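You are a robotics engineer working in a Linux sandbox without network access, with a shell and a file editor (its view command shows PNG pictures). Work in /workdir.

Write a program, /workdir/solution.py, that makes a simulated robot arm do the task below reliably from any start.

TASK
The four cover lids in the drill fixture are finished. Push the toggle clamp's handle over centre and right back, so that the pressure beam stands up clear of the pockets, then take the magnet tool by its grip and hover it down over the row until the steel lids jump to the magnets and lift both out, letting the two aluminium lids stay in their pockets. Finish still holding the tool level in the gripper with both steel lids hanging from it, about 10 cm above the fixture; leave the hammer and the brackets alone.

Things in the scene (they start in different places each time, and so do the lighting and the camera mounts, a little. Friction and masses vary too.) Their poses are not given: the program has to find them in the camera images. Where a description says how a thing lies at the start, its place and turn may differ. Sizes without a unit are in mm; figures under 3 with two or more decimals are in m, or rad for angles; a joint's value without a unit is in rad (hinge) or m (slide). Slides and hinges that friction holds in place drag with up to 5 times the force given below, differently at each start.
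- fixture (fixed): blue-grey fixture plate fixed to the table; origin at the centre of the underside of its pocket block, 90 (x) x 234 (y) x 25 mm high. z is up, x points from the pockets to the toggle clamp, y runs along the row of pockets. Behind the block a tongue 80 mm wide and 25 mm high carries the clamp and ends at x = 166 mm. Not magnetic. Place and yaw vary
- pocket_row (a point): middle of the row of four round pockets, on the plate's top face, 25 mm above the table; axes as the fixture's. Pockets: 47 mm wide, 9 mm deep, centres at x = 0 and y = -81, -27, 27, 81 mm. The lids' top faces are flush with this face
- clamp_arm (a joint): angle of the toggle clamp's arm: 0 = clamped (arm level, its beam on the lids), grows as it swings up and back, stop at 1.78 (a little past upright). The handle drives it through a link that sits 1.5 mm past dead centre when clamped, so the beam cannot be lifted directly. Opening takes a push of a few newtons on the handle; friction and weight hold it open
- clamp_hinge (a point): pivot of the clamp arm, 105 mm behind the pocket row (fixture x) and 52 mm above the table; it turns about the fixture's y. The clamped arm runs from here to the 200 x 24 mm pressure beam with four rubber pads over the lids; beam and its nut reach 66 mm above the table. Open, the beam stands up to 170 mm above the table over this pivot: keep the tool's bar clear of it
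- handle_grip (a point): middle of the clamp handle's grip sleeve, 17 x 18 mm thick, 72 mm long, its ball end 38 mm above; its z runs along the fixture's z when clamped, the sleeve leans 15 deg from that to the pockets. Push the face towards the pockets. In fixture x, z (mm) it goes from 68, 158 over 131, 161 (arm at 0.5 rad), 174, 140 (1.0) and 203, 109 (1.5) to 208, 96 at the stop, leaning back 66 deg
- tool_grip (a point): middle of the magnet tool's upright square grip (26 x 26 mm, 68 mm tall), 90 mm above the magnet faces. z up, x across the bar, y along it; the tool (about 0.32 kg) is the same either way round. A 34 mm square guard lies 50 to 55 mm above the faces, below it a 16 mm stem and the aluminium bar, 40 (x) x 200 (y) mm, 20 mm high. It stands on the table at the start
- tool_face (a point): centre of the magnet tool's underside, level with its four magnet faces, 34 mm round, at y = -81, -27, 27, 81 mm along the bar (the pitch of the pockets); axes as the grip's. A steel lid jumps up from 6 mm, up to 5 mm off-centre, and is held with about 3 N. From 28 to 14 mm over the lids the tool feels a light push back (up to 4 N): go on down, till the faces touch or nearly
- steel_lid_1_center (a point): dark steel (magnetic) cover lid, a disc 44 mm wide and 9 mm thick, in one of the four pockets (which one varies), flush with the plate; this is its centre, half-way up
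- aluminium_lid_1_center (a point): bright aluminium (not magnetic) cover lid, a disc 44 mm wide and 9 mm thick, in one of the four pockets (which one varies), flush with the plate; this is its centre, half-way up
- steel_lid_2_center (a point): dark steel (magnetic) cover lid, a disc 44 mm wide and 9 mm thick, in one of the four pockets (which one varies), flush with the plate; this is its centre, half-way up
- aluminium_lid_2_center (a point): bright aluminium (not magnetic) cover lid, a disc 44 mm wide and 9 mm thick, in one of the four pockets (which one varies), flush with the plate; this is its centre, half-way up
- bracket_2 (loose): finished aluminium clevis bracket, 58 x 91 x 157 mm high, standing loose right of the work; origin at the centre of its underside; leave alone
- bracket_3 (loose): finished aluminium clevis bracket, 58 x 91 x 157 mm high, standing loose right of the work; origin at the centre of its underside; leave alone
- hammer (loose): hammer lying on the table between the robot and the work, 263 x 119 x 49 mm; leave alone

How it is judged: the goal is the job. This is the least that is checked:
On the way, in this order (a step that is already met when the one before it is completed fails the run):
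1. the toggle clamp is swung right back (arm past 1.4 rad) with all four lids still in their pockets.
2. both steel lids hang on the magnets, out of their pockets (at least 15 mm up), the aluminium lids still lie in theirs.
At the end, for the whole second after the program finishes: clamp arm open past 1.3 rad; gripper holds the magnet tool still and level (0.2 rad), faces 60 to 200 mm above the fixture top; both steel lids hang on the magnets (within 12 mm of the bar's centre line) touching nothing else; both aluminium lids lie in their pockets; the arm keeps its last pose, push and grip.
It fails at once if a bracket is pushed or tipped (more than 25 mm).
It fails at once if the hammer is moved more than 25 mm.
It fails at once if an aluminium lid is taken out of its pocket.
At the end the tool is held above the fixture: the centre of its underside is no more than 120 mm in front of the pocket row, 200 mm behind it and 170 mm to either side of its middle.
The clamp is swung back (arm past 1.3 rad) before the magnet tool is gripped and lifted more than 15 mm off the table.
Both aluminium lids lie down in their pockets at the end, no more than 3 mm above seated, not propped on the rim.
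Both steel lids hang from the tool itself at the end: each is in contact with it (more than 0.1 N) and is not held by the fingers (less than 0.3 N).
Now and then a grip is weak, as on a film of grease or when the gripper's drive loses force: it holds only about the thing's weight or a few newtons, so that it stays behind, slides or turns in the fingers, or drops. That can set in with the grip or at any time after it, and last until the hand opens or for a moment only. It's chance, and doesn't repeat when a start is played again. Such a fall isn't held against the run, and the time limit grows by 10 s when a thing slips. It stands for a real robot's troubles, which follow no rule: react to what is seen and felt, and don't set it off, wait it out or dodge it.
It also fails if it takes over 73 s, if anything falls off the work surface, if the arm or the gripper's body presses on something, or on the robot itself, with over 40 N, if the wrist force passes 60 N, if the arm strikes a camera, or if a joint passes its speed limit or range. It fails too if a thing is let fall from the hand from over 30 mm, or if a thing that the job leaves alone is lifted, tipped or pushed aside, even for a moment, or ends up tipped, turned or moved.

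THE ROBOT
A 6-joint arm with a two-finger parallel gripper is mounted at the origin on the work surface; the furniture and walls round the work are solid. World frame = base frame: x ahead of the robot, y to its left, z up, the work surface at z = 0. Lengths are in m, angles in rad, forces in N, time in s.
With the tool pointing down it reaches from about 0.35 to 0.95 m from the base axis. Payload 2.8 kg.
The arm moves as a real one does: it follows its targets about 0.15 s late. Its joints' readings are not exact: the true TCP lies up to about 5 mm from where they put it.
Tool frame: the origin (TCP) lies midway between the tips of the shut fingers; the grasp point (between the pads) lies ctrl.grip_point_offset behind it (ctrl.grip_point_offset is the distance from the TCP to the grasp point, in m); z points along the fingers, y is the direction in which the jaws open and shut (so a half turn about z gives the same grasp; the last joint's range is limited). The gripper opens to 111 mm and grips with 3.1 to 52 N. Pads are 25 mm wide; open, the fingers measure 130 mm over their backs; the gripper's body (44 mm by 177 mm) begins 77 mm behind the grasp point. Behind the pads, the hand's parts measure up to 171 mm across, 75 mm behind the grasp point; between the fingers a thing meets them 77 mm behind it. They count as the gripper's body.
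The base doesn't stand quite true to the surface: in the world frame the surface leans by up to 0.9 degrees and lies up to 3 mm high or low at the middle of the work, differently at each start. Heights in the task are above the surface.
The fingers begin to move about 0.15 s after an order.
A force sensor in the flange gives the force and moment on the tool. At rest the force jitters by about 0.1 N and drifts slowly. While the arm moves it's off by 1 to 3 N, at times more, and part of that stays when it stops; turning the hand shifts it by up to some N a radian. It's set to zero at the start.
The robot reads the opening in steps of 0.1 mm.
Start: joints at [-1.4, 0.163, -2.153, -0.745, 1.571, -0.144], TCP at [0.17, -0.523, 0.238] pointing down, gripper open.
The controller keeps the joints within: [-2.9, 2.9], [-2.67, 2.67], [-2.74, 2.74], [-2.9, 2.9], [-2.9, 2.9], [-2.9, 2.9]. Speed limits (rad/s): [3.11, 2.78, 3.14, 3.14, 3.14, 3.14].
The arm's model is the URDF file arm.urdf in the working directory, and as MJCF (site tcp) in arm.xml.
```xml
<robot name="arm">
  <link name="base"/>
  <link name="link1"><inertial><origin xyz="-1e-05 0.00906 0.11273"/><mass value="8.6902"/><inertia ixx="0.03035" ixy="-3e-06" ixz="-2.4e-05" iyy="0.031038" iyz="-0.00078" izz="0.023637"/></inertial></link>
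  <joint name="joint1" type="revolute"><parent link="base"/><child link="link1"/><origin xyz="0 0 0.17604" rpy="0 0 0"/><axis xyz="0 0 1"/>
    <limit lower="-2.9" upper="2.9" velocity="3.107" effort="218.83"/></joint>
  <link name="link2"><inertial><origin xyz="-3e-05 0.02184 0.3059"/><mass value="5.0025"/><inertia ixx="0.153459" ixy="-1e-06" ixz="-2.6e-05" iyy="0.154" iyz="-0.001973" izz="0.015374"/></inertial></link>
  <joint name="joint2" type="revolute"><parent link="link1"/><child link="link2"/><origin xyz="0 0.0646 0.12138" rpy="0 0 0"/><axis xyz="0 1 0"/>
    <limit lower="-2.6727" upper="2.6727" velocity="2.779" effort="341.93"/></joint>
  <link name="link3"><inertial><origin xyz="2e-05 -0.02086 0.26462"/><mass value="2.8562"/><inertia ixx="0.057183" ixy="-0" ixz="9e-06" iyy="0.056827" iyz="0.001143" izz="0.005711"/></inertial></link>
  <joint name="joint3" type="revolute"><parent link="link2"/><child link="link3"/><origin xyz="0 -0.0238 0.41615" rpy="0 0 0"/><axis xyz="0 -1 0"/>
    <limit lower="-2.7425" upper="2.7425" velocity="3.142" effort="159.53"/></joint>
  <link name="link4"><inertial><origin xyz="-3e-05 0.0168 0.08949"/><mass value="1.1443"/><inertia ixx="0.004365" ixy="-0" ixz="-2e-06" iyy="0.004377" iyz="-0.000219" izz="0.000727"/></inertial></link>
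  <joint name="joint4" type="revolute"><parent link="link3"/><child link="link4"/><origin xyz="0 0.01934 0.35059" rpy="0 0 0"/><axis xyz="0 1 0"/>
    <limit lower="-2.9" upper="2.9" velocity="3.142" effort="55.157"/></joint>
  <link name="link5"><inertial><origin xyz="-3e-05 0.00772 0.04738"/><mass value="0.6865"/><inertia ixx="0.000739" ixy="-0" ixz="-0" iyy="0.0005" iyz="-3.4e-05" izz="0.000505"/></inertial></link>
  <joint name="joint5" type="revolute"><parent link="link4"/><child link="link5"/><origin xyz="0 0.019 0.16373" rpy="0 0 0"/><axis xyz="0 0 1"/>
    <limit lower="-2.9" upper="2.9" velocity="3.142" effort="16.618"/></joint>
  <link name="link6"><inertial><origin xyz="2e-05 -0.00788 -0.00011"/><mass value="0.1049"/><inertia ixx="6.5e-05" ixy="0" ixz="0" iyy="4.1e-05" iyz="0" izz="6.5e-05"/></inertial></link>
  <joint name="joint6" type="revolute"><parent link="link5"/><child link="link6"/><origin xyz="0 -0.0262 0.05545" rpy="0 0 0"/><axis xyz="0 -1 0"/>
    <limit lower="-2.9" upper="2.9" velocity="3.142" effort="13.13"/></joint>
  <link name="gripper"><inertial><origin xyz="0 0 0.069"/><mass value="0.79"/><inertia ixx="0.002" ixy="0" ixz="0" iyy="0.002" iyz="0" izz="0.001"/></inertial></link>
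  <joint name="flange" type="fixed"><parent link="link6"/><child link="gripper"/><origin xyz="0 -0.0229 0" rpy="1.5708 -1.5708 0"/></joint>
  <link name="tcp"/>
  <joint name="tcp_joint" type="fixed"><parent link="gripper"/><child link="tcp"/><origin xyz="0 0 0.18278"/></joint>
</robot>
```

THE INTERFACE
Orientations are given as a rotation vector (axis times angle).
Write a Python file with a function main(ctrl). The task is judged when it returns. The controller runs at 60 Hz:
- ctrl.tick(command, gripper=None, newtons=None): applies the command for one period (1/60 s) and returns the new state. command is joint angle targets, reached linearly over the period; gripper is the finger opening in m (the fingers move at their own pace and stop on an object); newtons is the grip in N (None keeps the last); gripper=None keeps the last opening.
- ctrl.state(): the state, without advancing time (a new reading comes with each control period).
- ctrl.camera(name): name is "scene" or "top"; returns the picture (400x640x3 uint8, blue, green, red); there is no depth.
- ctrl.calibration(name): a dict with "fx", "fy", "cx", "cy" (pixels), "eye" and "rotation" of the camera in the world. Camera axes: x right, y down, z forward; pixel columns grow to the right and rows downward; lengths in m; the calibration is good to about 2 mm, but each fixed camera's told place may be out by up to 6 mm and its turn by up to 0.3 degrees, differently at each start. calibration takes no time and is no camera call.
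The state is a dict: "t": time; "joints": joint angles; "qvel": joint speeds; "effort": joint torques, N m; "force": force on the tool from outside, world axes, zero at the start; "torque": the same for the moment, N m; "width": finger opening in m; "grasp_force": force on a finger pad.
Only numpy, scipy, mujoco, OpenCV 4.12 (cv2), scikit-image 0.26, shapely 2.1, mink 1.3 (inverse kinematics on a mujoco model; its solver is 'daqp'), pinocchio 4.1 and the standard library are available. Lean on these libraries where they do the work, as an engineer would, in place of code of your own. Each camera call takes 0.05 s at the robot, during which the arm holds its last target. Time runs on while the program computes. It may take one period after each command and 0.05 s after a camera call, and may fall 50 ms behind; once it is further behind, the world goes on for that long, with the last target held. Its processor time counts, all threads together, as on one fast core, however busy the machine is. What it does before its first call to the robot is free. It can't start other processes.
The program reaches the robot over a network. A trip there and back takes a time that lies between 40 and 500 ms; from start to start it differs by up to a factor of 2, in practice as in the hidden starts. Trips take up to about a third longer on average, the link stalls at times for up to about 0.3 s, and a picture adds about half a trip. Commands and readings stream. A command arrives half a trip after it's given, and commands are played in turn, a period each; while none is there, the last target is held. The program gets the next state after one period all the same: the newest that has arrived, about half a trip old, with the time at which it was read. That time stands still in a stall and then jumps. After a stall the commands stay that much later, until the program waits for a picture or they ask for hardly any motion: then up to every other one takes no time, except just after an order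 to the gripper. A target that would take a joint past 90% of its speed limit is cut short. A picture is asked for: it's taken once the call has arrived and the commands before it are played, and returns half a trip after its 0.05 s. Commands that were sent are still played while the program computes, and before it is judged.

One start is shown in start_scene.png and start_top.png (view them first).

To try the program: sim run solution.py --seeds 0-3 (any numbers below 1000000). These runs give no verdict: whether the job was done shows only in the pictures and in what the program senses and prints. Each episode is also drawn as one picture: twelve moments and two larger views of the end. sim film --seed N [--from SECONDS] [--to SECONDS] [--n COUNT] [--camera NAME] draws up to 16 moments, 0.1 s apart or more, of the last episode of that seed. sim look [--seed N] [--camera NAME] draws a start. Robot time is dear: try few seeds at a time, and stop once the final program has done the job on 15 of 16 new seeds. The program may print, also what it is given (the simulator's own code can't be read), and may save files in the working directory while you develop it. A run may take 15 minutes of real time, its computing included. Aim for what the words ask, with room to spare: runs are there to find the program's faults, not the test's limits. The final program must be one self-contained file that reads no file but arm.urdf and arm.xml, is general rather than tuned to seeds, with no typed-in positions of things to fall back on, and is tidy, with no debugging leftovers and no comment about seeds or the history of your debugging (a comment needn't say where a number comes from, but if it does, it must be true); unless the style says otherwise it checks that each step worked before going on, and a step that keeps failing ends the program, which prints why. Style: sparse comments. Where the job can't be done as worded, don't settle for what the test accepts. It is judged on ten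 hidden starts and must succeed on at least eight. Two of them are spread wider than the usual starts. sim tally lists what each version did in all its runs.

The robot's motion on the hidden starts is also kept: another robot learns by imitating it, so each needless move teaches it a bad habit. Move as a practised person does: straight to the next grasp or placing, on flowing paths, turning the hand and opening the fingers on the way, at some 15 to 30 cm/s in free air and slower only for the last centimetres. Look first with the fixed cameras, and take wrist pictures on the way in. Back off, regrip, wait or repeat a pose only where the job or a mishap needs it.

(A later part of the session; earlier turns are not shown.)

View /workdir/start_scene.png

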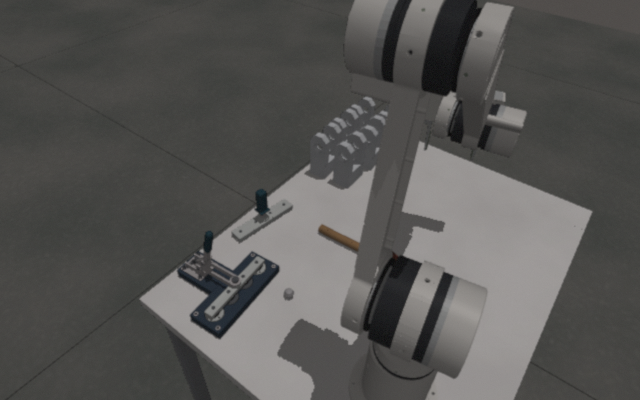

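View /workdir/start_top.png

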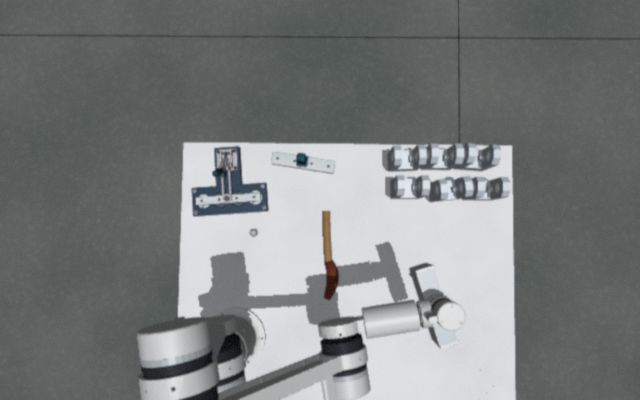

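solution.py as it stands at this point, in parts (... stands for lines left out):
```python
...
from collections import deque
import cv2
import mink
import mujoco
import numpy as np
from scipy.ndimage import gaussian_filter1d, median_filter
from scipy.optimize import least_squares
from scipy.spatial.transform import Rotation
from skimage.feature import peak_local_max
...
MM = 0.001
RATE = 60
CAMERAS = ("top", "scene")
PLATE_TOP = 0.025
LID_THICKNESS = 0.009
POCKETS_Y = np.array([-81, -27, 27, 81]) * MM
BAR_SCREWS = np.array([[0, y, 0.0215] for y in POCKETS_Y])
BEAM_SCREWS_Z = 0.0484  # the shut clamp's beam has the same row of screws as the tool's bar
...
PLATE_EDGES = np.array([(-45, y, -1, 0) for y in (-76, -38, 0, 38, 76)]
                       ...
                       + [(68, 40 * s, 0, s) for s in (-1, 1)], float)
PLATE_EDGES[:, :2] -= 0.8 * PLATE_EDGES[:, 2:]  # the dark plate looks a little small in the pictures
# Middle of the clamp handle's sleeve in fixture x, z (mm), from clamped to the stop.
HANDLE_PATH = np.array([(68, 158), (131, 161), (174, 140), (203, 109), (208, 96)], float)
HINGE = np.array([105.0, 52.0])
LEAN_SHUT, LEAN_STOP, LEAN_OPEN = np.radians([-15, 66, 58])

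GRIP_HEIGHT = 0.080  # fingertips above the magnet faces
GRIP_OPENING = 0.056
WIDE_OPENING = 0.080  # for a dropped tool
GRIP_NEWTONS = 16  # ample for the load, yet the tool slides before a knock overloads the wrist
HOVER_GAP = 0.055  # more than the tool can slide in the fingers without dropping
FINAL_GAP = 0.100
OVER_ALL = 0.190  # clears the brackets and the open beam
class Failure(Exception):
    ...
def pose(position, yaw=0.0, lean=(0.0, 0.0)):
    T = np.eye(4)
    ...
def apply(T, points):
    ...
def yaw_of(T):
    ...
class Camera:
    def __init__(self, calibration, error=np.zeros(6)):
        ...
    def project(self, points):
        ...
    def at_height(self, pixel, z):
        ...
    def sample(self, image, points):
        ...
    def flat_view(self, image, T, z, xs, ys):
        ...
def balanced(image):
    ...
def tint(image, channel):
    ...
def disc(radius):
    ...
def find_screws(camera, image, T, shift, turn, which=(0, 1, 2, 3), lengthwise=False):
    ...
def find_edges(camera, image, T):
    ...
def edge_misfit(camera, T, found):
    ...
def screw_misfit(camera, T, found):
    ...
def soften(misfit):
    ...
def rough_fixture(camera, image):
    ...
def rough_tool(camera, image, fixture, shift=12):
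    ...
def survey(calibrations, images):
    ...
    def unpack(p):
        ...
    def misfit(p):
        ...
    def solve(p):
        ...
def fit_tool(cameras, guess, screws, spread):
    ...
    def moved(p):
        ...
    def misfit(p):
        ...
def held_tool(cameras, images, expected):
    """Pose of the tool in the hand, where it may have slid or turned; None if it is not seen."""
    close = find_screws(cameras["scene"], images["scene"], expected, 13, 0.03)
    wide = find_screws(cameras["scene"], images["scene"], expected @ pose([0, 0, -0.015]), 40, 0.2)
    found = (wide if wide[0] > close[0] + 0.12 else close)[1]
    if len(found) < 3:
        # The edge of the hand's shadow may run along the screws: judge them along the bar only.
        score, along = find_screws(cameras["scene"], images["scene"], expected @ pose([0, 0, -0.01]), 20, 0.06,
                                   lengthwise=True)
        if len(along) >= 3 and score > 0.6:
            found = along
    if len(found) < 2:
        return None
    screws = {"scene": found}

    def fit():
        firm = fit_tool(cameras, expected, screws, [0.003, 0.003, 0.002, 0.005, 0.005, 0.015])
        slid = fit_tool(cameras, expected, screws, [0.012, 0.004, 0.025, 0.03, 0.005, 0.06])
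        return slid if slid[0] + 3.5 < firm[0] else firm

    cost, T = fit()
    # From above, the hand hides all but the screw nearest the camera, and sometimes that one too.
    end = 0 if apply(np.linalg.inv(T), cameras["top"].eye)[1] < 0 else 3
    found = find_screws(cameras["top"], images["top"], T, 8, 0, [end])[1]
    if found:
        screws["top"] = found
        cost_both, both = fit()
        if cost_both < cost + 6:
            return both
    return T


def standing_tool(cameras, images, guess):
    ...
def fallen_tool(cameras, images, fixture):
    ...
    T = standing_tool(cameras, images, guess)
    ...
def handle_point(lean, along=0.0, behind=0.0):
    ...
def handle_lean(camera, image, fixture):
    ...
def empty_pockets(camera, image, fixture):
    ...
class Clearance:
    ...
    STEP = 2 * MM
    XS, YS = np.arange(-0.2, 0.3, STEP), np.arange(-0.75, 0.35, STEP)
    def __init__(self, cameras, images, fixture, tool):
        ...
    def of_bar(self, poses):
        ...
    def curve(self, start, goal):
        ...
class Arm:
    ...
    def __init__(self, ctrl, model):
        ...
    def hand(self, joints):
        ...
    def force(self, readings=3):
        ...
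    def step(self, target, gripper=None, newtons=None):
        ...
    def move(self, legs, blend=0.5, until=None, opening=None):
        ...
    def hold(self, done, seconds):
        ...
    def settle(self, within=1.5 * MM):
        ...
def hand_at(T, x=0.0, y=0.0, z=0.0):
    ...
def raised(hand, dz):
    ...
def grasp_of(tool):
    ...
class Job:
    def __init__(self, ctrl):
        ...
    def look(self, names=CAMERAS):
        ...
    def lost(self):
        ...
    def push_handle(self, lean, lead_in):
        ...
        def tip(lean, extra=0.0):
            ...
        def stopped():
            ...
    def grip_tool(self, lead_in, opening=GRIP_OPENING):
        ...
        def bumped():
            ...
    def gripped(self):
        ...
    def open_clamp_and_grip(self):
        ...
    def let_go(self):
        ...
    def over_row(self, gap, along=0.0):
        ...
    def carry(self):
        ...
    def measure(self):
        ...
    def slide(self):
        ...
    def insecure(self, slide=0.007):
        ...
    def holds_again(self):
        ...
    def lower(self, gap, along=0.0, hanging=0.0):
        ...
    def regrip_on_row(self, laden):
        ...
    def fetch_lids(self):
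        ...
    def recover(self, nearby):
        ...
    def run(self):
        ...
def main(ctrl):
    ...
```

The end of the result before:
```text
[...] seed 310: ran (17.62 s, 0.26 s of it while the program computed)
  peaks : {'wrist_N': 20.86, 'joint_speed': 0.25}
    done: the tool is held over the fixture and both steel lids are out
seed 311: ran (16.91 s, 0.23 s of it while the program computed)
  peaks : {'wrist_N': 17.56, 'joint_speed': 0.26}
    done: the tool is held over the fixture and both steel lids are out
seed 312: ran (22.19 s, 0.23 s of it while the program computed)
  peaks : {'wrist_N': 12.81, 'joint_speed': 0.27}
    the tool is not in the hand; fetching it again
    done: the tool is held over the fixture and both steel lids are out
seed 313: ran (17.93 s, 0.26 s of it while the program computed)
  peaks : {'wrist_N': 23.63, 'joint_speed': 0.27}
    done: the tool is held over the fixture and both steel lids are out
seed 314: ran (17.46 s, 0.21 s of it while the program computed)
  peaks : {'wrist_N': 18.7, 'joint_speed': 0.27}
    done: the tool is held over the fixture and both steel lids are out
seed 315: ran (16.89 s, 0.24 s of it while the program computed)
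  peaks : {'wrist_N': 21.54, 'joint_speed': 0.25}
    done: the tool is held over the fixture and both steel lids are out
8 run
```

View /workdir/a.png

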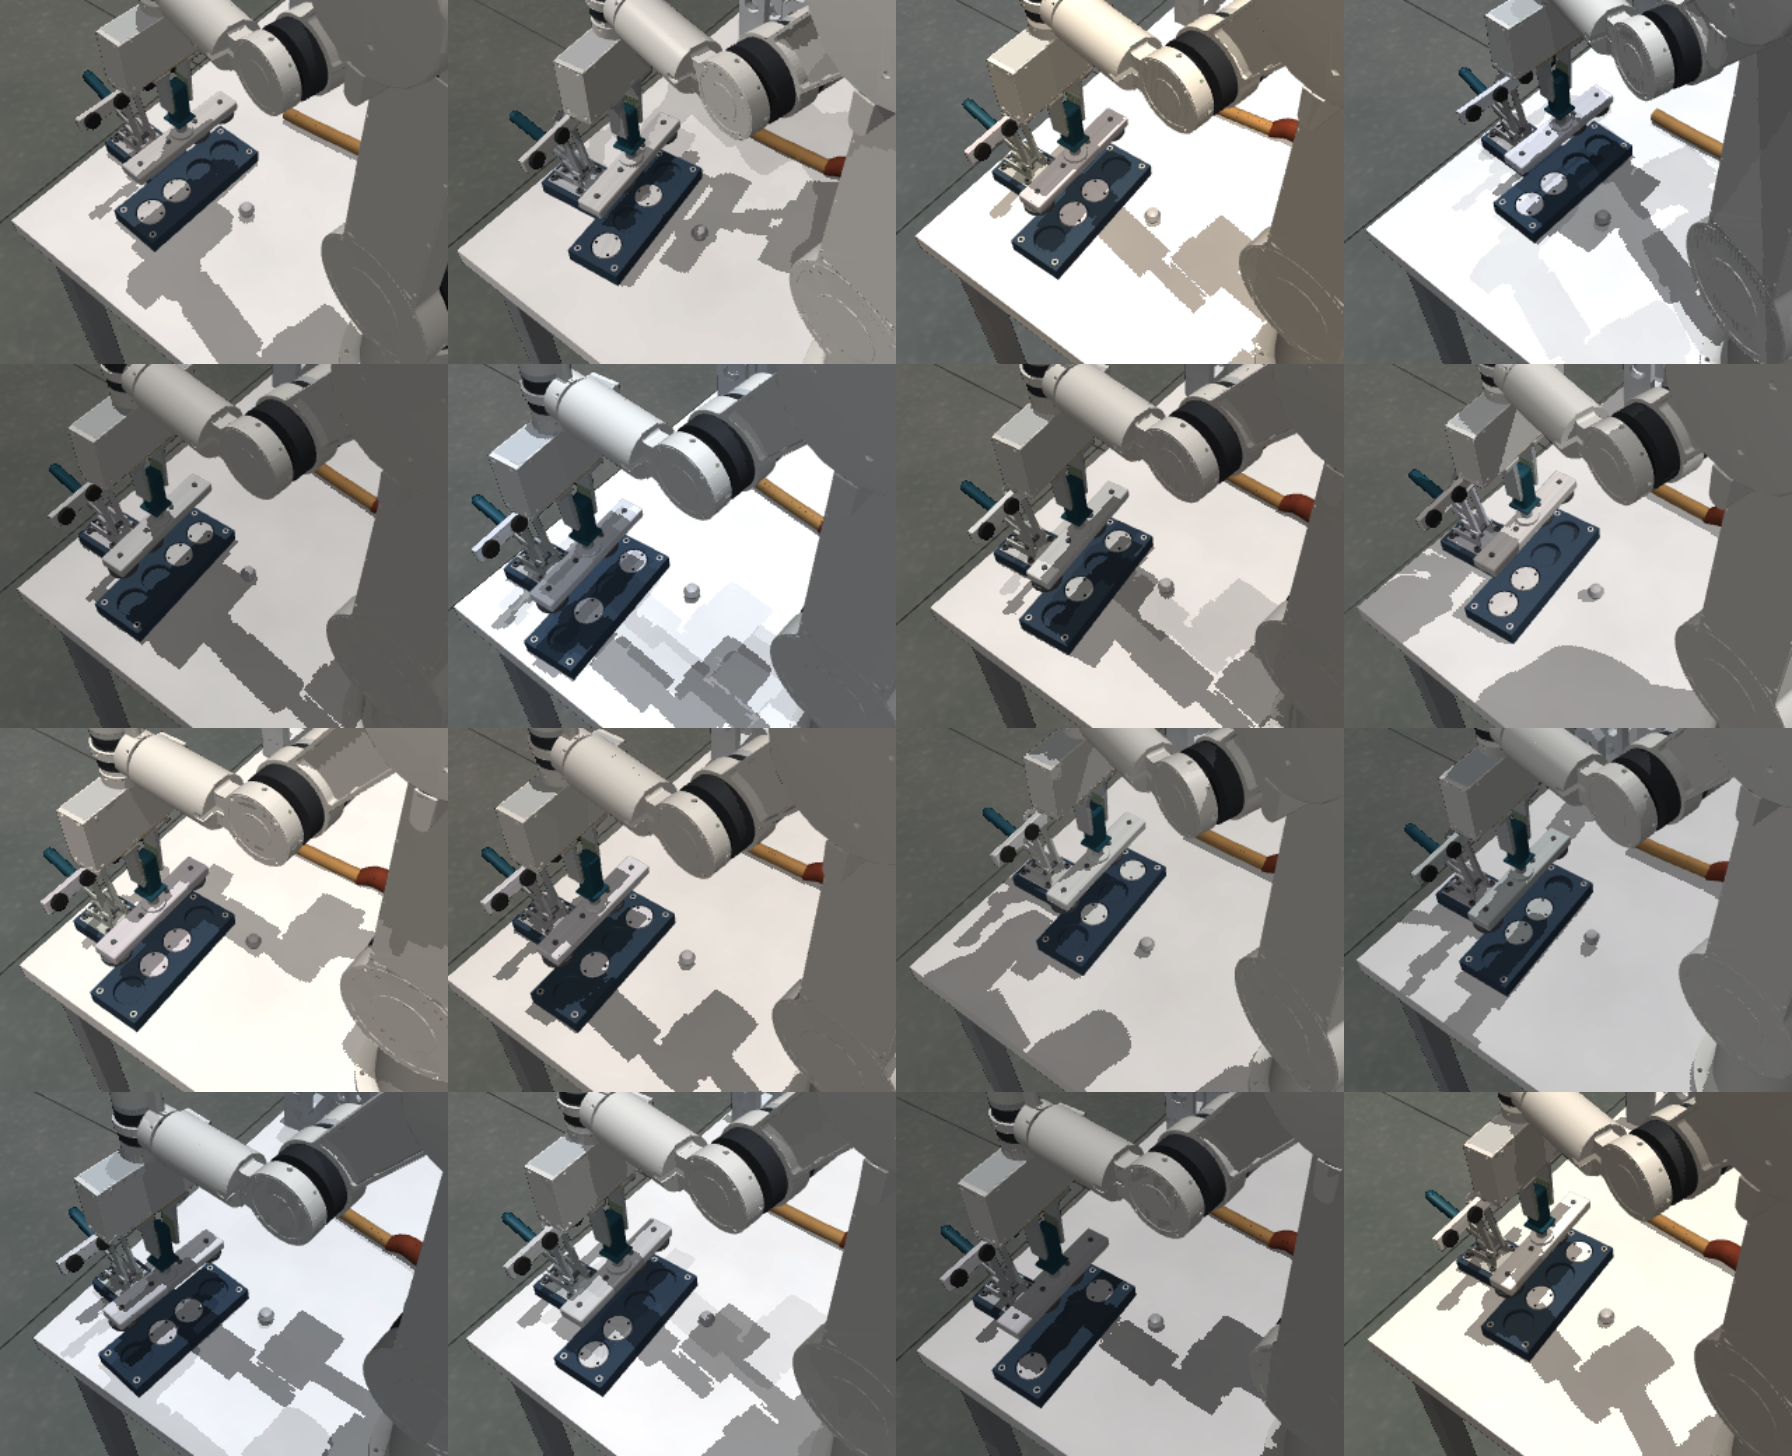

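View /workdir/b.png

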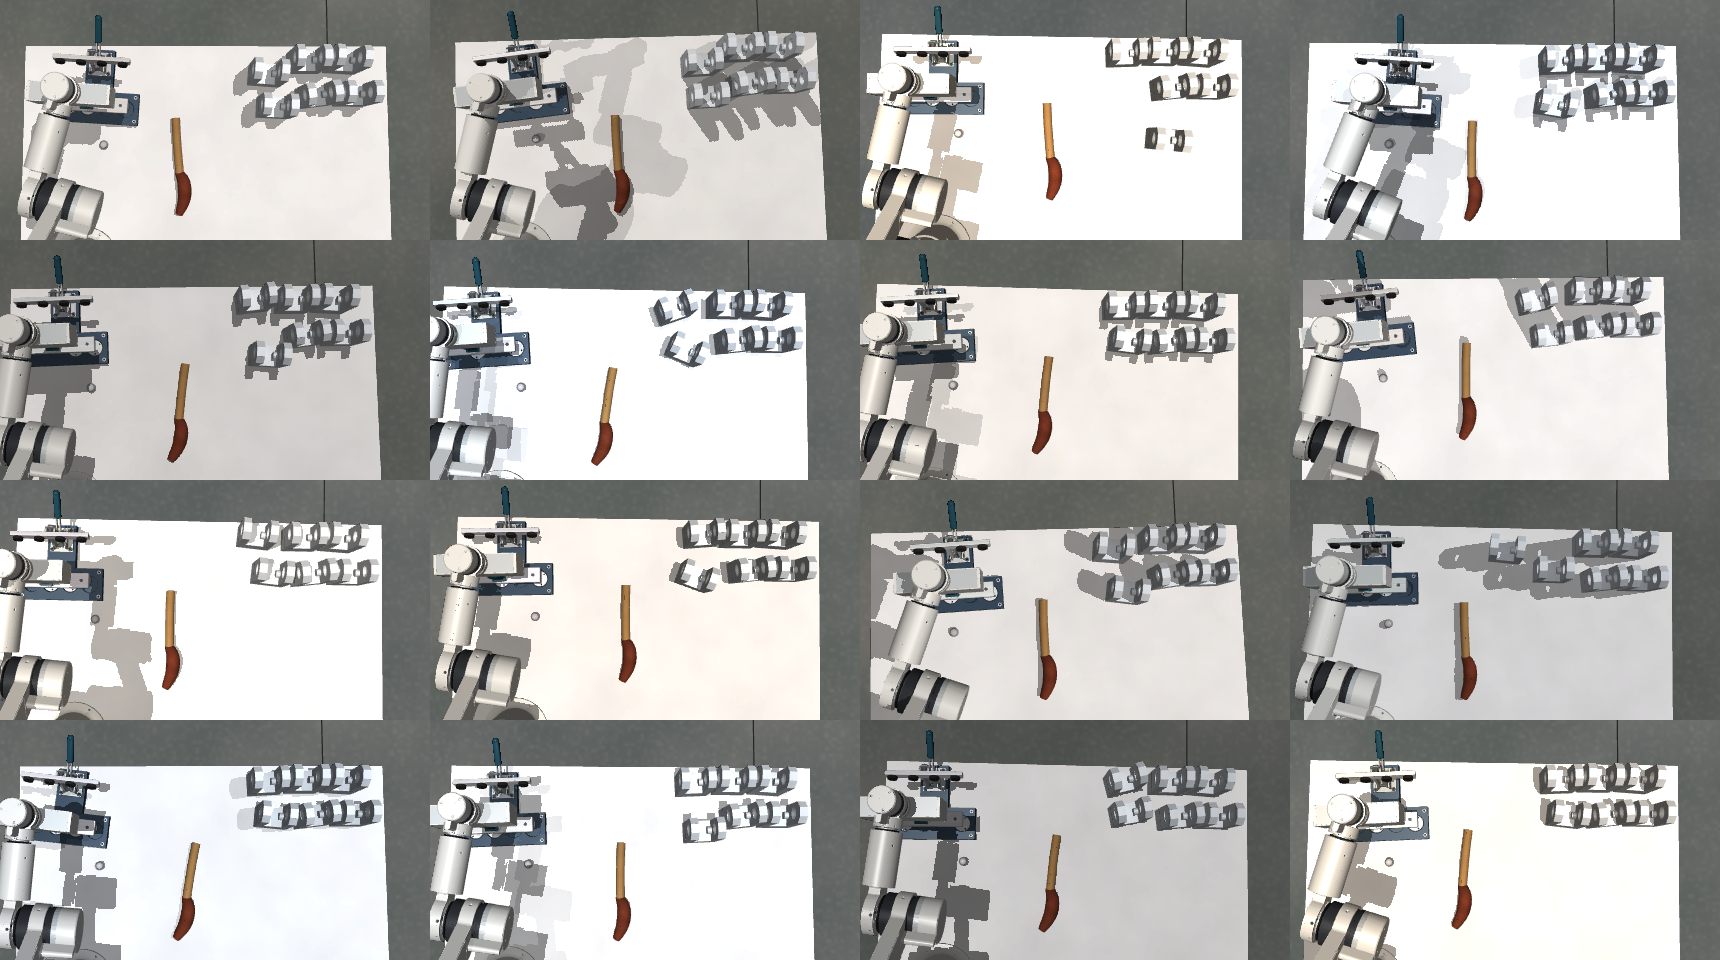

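```bash
cd /workdir; cat > t16.py <<'E'
from solution import *
import pickle,glob
np.set_printoptions(precision=1,suppress=True,linewidth=200)
V=[]
for f in sorted(glob.glob('data/r_*.pkl')):
    e=pickle.load(open(f,'rb'));b=e['pics']; names=[n for n,_ in e['ev']]
    if names[3:5]!=['measure','lower']: continue
    c,F,T=survey(e['cal'],{n:im for _,n,im in b[:2]}); P=F@pose([0,0,.08]); im={n:i for _,n,i in b[3:5]}
    s,fd=find_screws(c['scene'],im['scene'],P,13,.03)
    if len(fd)<2: continue
    co,T1=fit_tool(c,P,{'scene':fd},[.003,.003,.002,.005,.005,.015]); st,ft=find_screws(c['top'],im['top'],T1,8,0,[0])
    eye=apply(np.linalg.inv(P),c['top'].eye); d=BAR_SCREWS[0]; at=d+(eye-d)*(.168-d[2])/(eye[2]-d[2])
    rel=lambda T:(np.linalg.inv(P)@T)[:3,3]*1e3
    print(f[-10:],'Fy %.0f'%(F[1,3]*1e3),'ray at body',at[:2]*1e3,list(fd),rel(T1),round(co,1),'top %.2f'%st,list(ft),'final',rel(held_tool(c,im,P)))
    if F[1,3]<-.12: V.append(np.hstack([c[n].flat_view(im[n],P,.0215,np.arange(-60,60,.4)*MM,np.arange(-140,140,.4)*MM) for n in CAMERAS]))
cv2.imwrite('a.png',np.vstack(V))
E
python t16.py
```

View /workdir/a.png

```text
369947.pkl Fy -61 ray at body [ -8.3 -97.1] [0, 2, 3] [-0.8  3.3 -1.4] 1.1 top 0.29 [0] final [ 0.1  2.5 -2.8]
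429288.pkl Fy 47 ray at body [ -14.4 -106.8] [0, 2, 3] [-0.7  2.7 -1.8] 2.4 top 0.30 [0] final [-1.2  3.2 -1. ]
316430.pkl Fy -31 ray at body [  -9.4 -100.5] [0, 2, 3] [ 0.5  0.1 -0.9] 1.5 top 0.30 [0] final [-0.4  0.7  0.2]
762787.pkl Fy -65 ray at body [ -9.3 -95.4] [2, 3] [-0.2  1.2 -0.5] 0.5 top 0.00 [] final [ 0.9  1.3 -0.9]
094046.pkl Fy -9 ray at body [  -7.4 -103.9] [0, 2, 3] [ 0.4  1.7 -0.9] 0.7 top 0.00 [] final [ 0.4  1.7 -0.9]
650474.pkl Fy 38 ray at body [ -15.3 -105.8] [0, 2, 3] [ 2.5  4.9 -1.1] 2.3 top 0.30 [0] final [1.7 5.9 0.5]
084286.pkl Fy -61 ray at body [ -8.3 -97.1] [0, 2, 3] [ 0.7  2.9 -0.6] 0.8 top 0.26 [0] final [ 0.4  3.1 -0.2]
498783.pkl Fy -31 ray at body [  -9.4 -100.5] [0, 2, 3] [ 0.8  0.  -0.8] 1.3 top 0.30 [0] final [-0.1  0.6  0.3]
402899.pkl Fy -61 ray at body [ -8.3 -97.1] [0, 2, 3] [ 0.7  2.7 -0.7] 0.8 top 0.26 [0] final [ 0.3  3.  -0.1]
523477.pkl Fy -9 ray at body [  -7.4 -103.9] [0, 2, 3] [-11.8   2.5  -3.4] 19.3 top 0.00 [] final [-11.1   1.1  -3.9]
454192.pkl Fy -9 ray at body [  -7.4 -103.9] [0, 2, 3] [-12.1   2.5  -3.4] 19.5 top 0.00 [] final [-11.4   1.   -3.8]
714820.pkl Fy -48 ray at body [ -9.7 -97.7] [0, 2, 3] [-0.7  3.5 -1.3] 1.1 top 0.14 [0] final [-0.2  2.9 -2.1]
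290064.pkl Fy -48 ray at body [ -9.7 -97.7] [0, 2, 3] [-0.5  3.1 -1.4] 1.1 top 0.13 [0] final [-0.3  2.8 -1.8]
048483.pkl Fy -124 ray at body [-13.  -91.3] [0, 2, 3] [-2.3 -3.4 -0. ] 1.7 top 0.07 [] final [-2.3 -3.4 -0. ]
819865.pkl Fy 43 ray at body [ -14.5 -105.7] [0, 2, 3] [-0.7 -1.8 -0. ] 0.4 top 0.30 [0] final [-0.2 -2.  -0.6]
100301.pkl Fy -124 ray at body [-13.  -91.3] [0, 2, 3] [-2.2 -3.4 -0. ] 1.6 top 0.09 [0] final [-9.1  4.5 11. ]
```

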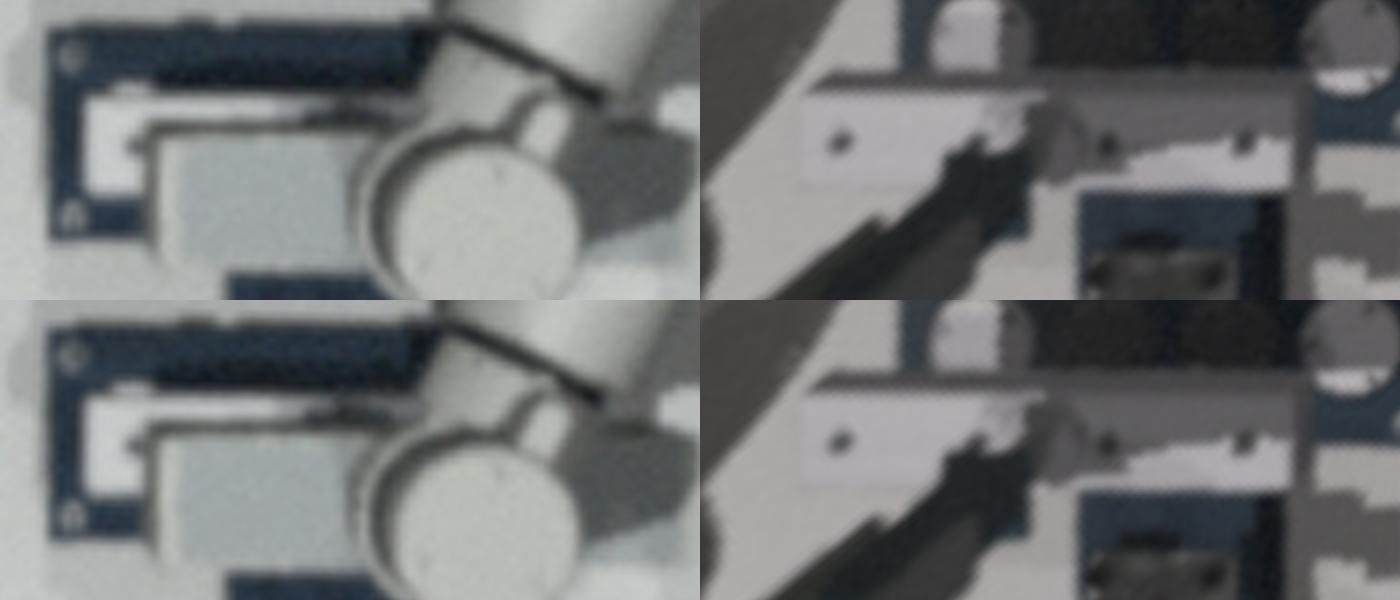

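```bash
cd /workdir; python - <<'E'
s=open('solution.py').read()
a=s.index('    end = 0 if apply(np.linalg.inv(T), cameras["top"].eye)'); b=s.index('        screws["top"] = found')
s=s[:a]+'''    eye = apply(np.linalg.inv(T), cameras["top"].eye)
    end = 0 if eye[1] < 0 else 3
    _, y, z = BAR_SCREWS[end]
    past_hand = abs(y + (eye[1] - y) * (GRIP_HEIGHT + BODY_HEIGHT - z) / (eye[2] - z)) - BODY_LENGTH / 2
    score, found = find_screws(cameras["top"], images["top"], T, 8, 0, [end])
    if past_hand > 0.007 and score > 0.15:
'''+s[b:]
s=s.replace("GRIP_HEIGHT = 0.080","BODY_HEIGHT, BODY_LENGTH = 0.0885, 0.177  # the gripper's body: above the fingertips, and along the jaws\nGRIP_HEIGHT = 0.080")
open('solution.py','w').write(s)
E
python t16.py | awk '{print $1,$3,$(NF-3),$(NF-2),$(NF-1),$NF}' | tail -4
(sim run solution.py --seeds 207; sim run solution.py --seeds 400-407; sim run solution.py --seeds 408-415) | grep -v "drawn\|printed" | sed 's/(forces smoothed.*limit)//'; python -c "
import cv2,numpy as np,glob
f=sorted(glob.glob('pics/film_*_4[01][0-9].png'),key=lambda s:s[-7:])
I=[cv2.imread(k) for k in f]
S=[cv2.resize(i[850:1110,690:1010],None,fx=1.4,fy=1.4) for i in I]
cv2.imwrite('a.png',np.vstack([np.hstack(S[i:i+4]) for i in range(0,16,4)]))
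S=[i[790:1030,120:550] for i in I]
cv2.imwrite('b.png',np.vstack([np.hstack(S[i:i+4]) for i in range(0,16,4)]))"; grep -n "#\|print" solution.py; sim tally | tail -8
```

View /workdir/a.png

View /workdir/b.png

```text
290064.pkl -48 final [-0.5 3.1 -1.4]
048483.pkl -124 [-2.3 -3.4 -0. ]
819865.pkl 43 final [-0.2 -2. -0.6]
100301.pkl -124 [-2.2 -3.4 -0. ]
seed 207: ran (17.48 s, 0.22 s of it while the program computed)
  peaks : {'wrist_N': 21.66, 'joint_speed': 0.23}
    done: the tool is held over the fixture and both steel lids are out
1 run
seed 400: ran (17.92 s, 0.24 s of it while the program computed)
  peaks : {'wrist_N': 18.43, 'joint_speed': 0.26}
    done: the tool is held over the fixture and both steel lids are out
seed 401: ran (17.63 s, 0.23 s of it while the program computed)
  peaks : {'wrist_N': 21.39, 'joint_speed': 0.25}
    done: the tool is held over the fixture and both steel lids are out
seed 402: ran (17.28 s, 0.24 s of it while the program computed)
  peaks : {'wrist_N': 20.31, 'joint_speed': 0.29}
    done: the tool is held over the fixture and both steel lids are out
seed 403: ran (18.92 s, 0.23 s of it while the program computed)
  peaks : {'wrist_N': 22.59, 'joint_speed': 0.27}
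    done: the tool is held over the fixture and both steel lids are out
seed 404: ran (16.78 s, 0.22 s of it while the program computed)
  peaks : {'wrist_N': 18.07, 'joint_speed': 0.22}
    done: the tool is held over the fixture and both steel lids are out
seed 405: ran (18.42 s, 0.21 s of it while the program computed)
  peaks : {'wrist_N': 17.85, 'joint_speed': 0.27}
    done: the tool is held over the fixture and both steel lids are out
seed 406: ran (16.87 s, 0.23 s of it while the program computed)
  peaks : {'wrist_N': 23.74, 'joint_speed': 0.25}
    done: the tool is held over the fixture and both steel lids are out
seed 407: ran (17.39 s, 0.23 s of it while the program computed)
  peaks : {'wrist_N': 24.11, 'joint_speed': 0.25}
    done: the tool is held over the fixture and both steel lids are out
8 run
seed 408: ran (20.3 s, 0.24 s of it while the program computed)
  peaks : {'wrist_N': 17.53, 'joint_speed': 0.24}
    the tool is not in the hand; fetching it again
    done: the tool is held over the fixture and both steel lids are out
seed 409: ran (16.98 s, 0.27 s of it while the program computed)
  peaks : {'wrist_N': 18.13, 'joint_speed': 0.25}
    done: the tool is held over the fixture and both steel lids are out
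seed 410: ran (18.32 s, 0.26 s of it while the program computed)
  peaks : {'wrist_N': 18.88, 'joint_speed': 0.26}
    done: the tool is held over the fixture and both steel lids are out
seed 411: ran (19.6 s, 0.28 s of it while the program computed)
  peaks : {'wrist_N': 21.52, 'joint_speed': 0.33}
    done: the tool is held over the fixture and both steel lids are out
seed 412: ran (22.83 s, 0.23 s of it while the program computed)
  peaks : {'wrist_N': 21.8, 'joint_speed': 0.26}
    the tool is not in the hand; fetching it again
    done: the tool is held over the fixture and both steel lids are out
seed 413: ran (20.27 s, 0.23 s of it while the program computed)
  peaks : {'wrist_N': 19.21, 'joint_speed': 0.25}
    the tool is not in the hand; fetching it again
    done: the tool is held over the fixture and both steel lids are out
seed 414: ran (16.76 s, 0.24 s of it while the program computed)
  peaks : {'wrist_N': 21.03, 'joint_speed': 0.23}
    done: the tool is held over the fixture and both steel lids are out
seed 415: ran (17.56 s, 0.18 s of it while the program computed)
  peaks : {'wrist_N': 27.45, 'joint_speed': 0.26}
    done: the tool is held over the fixture and both steel lids are out
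8 run
22:BEAM_SCREWS_Z = 0.0484  # the shut clamp's beam has the same row of screws as the tool's bar
23:# Clear stretches of the plate's top outline: middle x, y in mm and outward normal.
28:PLATE_EDGES[:, :2] -= 0.8 * PLATE_EDGES[:, 2:]  # the dark plate looks a little small in the pictures
29:# Middle of the clamp handle's sleeve in fixture x, z (mm), from clamped to the stop.
34:BODY_HEIGHT, BODY_LENGTH = 0.0885, 0.177  # the gripper's body: above the fingertips, and along the jaws
35:GRIP_HEIGHT = 0.080  # fingertips above the magnet faces
37:WIDE_OPENING = 0.080  # for a dropped tool
38:GRIP_NEWTONS = 16  # ample for the load, yet the tool slides before a knock overloads the wrist
39:HOVER_GAP = 0.055  # more than the tool can slide in the fingers without dropping
41:OVER_ALL = 0.190  # clears the brackets and the open beam
265:        # The edge of the hand's shadow may run along the screws: judge them along the bar only.
280:    # From above, the hand hides all but the screw nearest the camera, and sometimes that one too.
317:    # The screws lie on one line, so the roll about it is taken from the teal grip.
350:    # Glare washes the colour out of shadows, so compare with plate that is equally bright.
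371:        known |= cv2.dilate(np.uint8(colour[..., 2] - colour[..., 0] > 0.3), disc(5)) > 0  # the low hammer
373:        # Laid onto the table, shadows agree in the two views while standing things do not.
377:        tall[(abs(x - 0.12) < 0.035) & (abs(y) < 0.105) | (x > 0.075) & (abs(y) < 0.04)] = 1  # the open clamp
482:        self.in_hand = None  # the tool's pose in the hand's frame
499:            # While the handle leans forward the fingers' side meets its ball end.
551:            print(f"the handle leans only {np.degrees(lean):.0f} deg; pushing again")
587:            print("the tool's screws are not seen; going by its last known place in the hand")
622:            # Hanging lids that catch on a pocket's rim would tip the tool, so they go between the pockets.
646:                print("the tool is slipping in the fingers; taking a fresh hold")
650:                print(f"{out} of the 2 steel lids came out; going down again")
677:            # Swing the arm to the right, where it hides the tool from neither camera.
695:            print("the tool is not in the hand; fetching it again")
703:        print("done: the tool is held over the fixture and both steel lids are out")
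705:        print("stopped:", failure)
version 19, solution.py: 16 runs, on seeds 100-115; peak wrist force 30 N, highest fall 0 mm, largest shift of a thing to be left alone 0 mm
version 20, run.py: 1 runs, on seeds 108; peak wrist force 27 N, highest fall 0 mm, largest shift of a thing to be left alone 0 mm
version 21, solution.py: 17 runs, on seeds 108,200-215; peak wrist force 34 N, highest fall 1 mm, largest shift of a thing to be left alone 0 mm
version 22, run.py: 1 runs, on seeds 17; peak wrist force 20 N, highest fall 0 mm, largest shift of a thing to be left alone 0 mm
version 23, run.py: 2 runs, on seeds 8,207; peak wrist force 29 N, highest fall 0 mm, largest shift of a thing to be left alone 0 mm
version 24, run.py: 1 runs, on seeds 207; peak wrist force 34 N, highest fall 56 mm, largest shift of a thing to be left alone 0 mm
version 25, solution.py: 16 runs, on seeds 300-315; peak wrist force 29 N, highest fall 0 mm, largest shift of a thing to be left alone 0 mm
version 26, solution.py as it stands: 17 runs, on seeds 207,400-415; peak wrist force 27 N, highest fall 0 mm, largest shift of a thing to be left alone 0 mm
```

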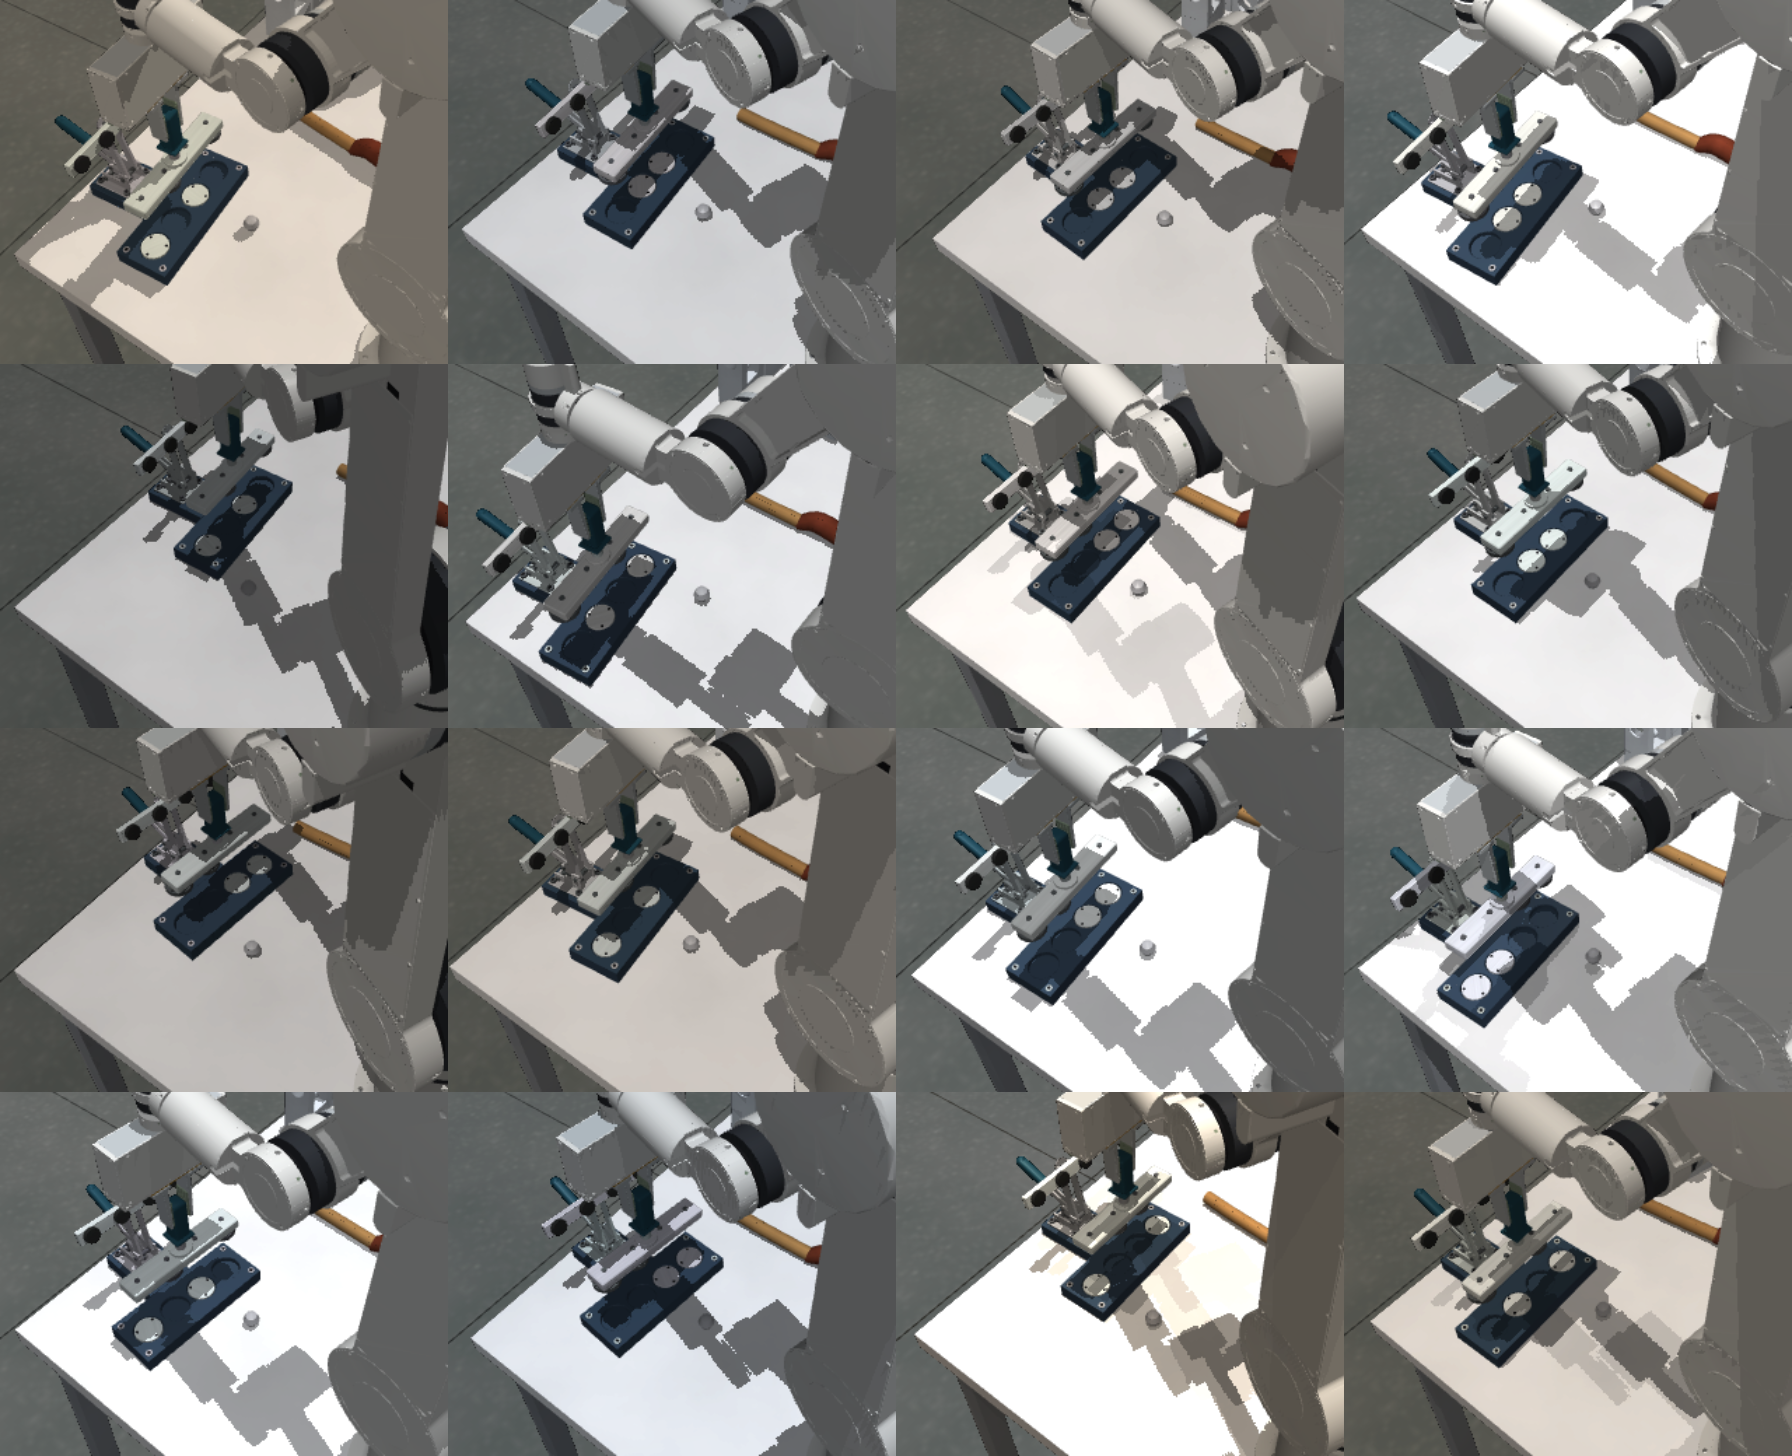

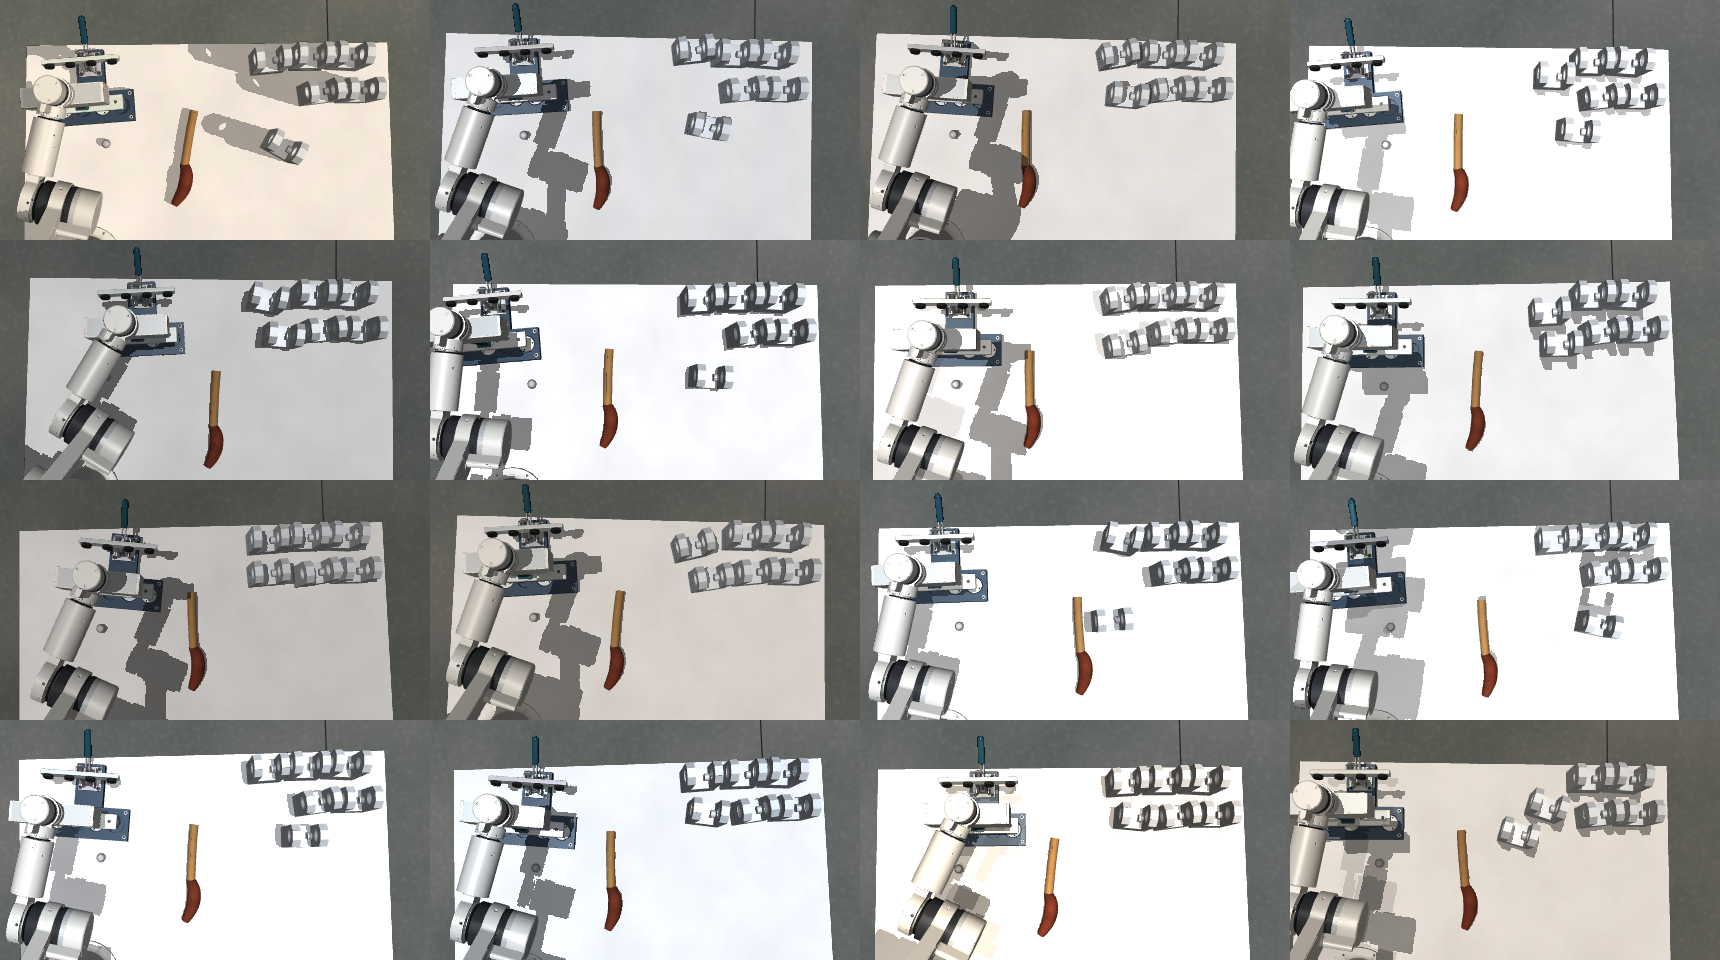

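```bash
cd /workdir; sim tally; rm -f old.py prev.py run.py; python -c "import solution"
```

```text
versions 1-14: 40 runs
version 15, run.py: 2 runs, on seeds 15-16; peak wrist force 24 N, highest fall 34 mm, largest shift of a thing to be left alone 1 mm
version 16, run.py: 1 runs, on seeds 17; peak wrist force 30 N, highest fall 2 mm, largest shift of a thing to be left alone 0 mm
version 17, run.py: 1 runs, on seeds 18; peak wrist force 34 N, highest fall 3 mm, largest shift of a thing to be left alone 0 mm
version 18, run.py: 1 runs, on seeds 19; peak wrist force 24 N, highest fall 0 mm, largest shift of a thing to be left alone 0 mm
version 19, solution.py: 16 runs, on seeds 100-115; peak wrist force 30 N, highest fall 0 mm, largest shift of a thing to be left alone 0 mm
version 20, run.py: 1 runs, on seeds 108; peak wrist force 27 N, highest fall 0 mm, largest shift of a thing to be left alone 0 mm
version 21, solution.py: 17 runs, on seeds 108,200-215; peak wrist force 34 N, highest fall 1 mm, largest shift of a thing to be left alone 0 mm
version 22, run.py: 1 runs, on seeds 17; peak wrist force 20 N, highest fall 0 mm, largest shift of a thing to be left alone 0 mm
version 23, run.py: 2 runs, on seeds 8,207; peak wrist force 29 N, highest fall 0 mm, largest shift of a thing to be left alone 0 mm
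version 24, run.py: 1 runs, on seeds 207; peak wrist force 34 N, highest fall 56 mm, largest shift of a thing to be left alone 0 mm
version 25, solution.py: 16 runs, on seeds 300-315; peak wrist force 29 N, highest fall 0 mm, largest shift of a thing to be left alone 0 mm
version 26, solution.py as it stands: 17 runs, on seeds 207,400-415; peak wrist force 27 N, highest fall 0 mm, largest shift of a thing to be left alone 0 mm
```

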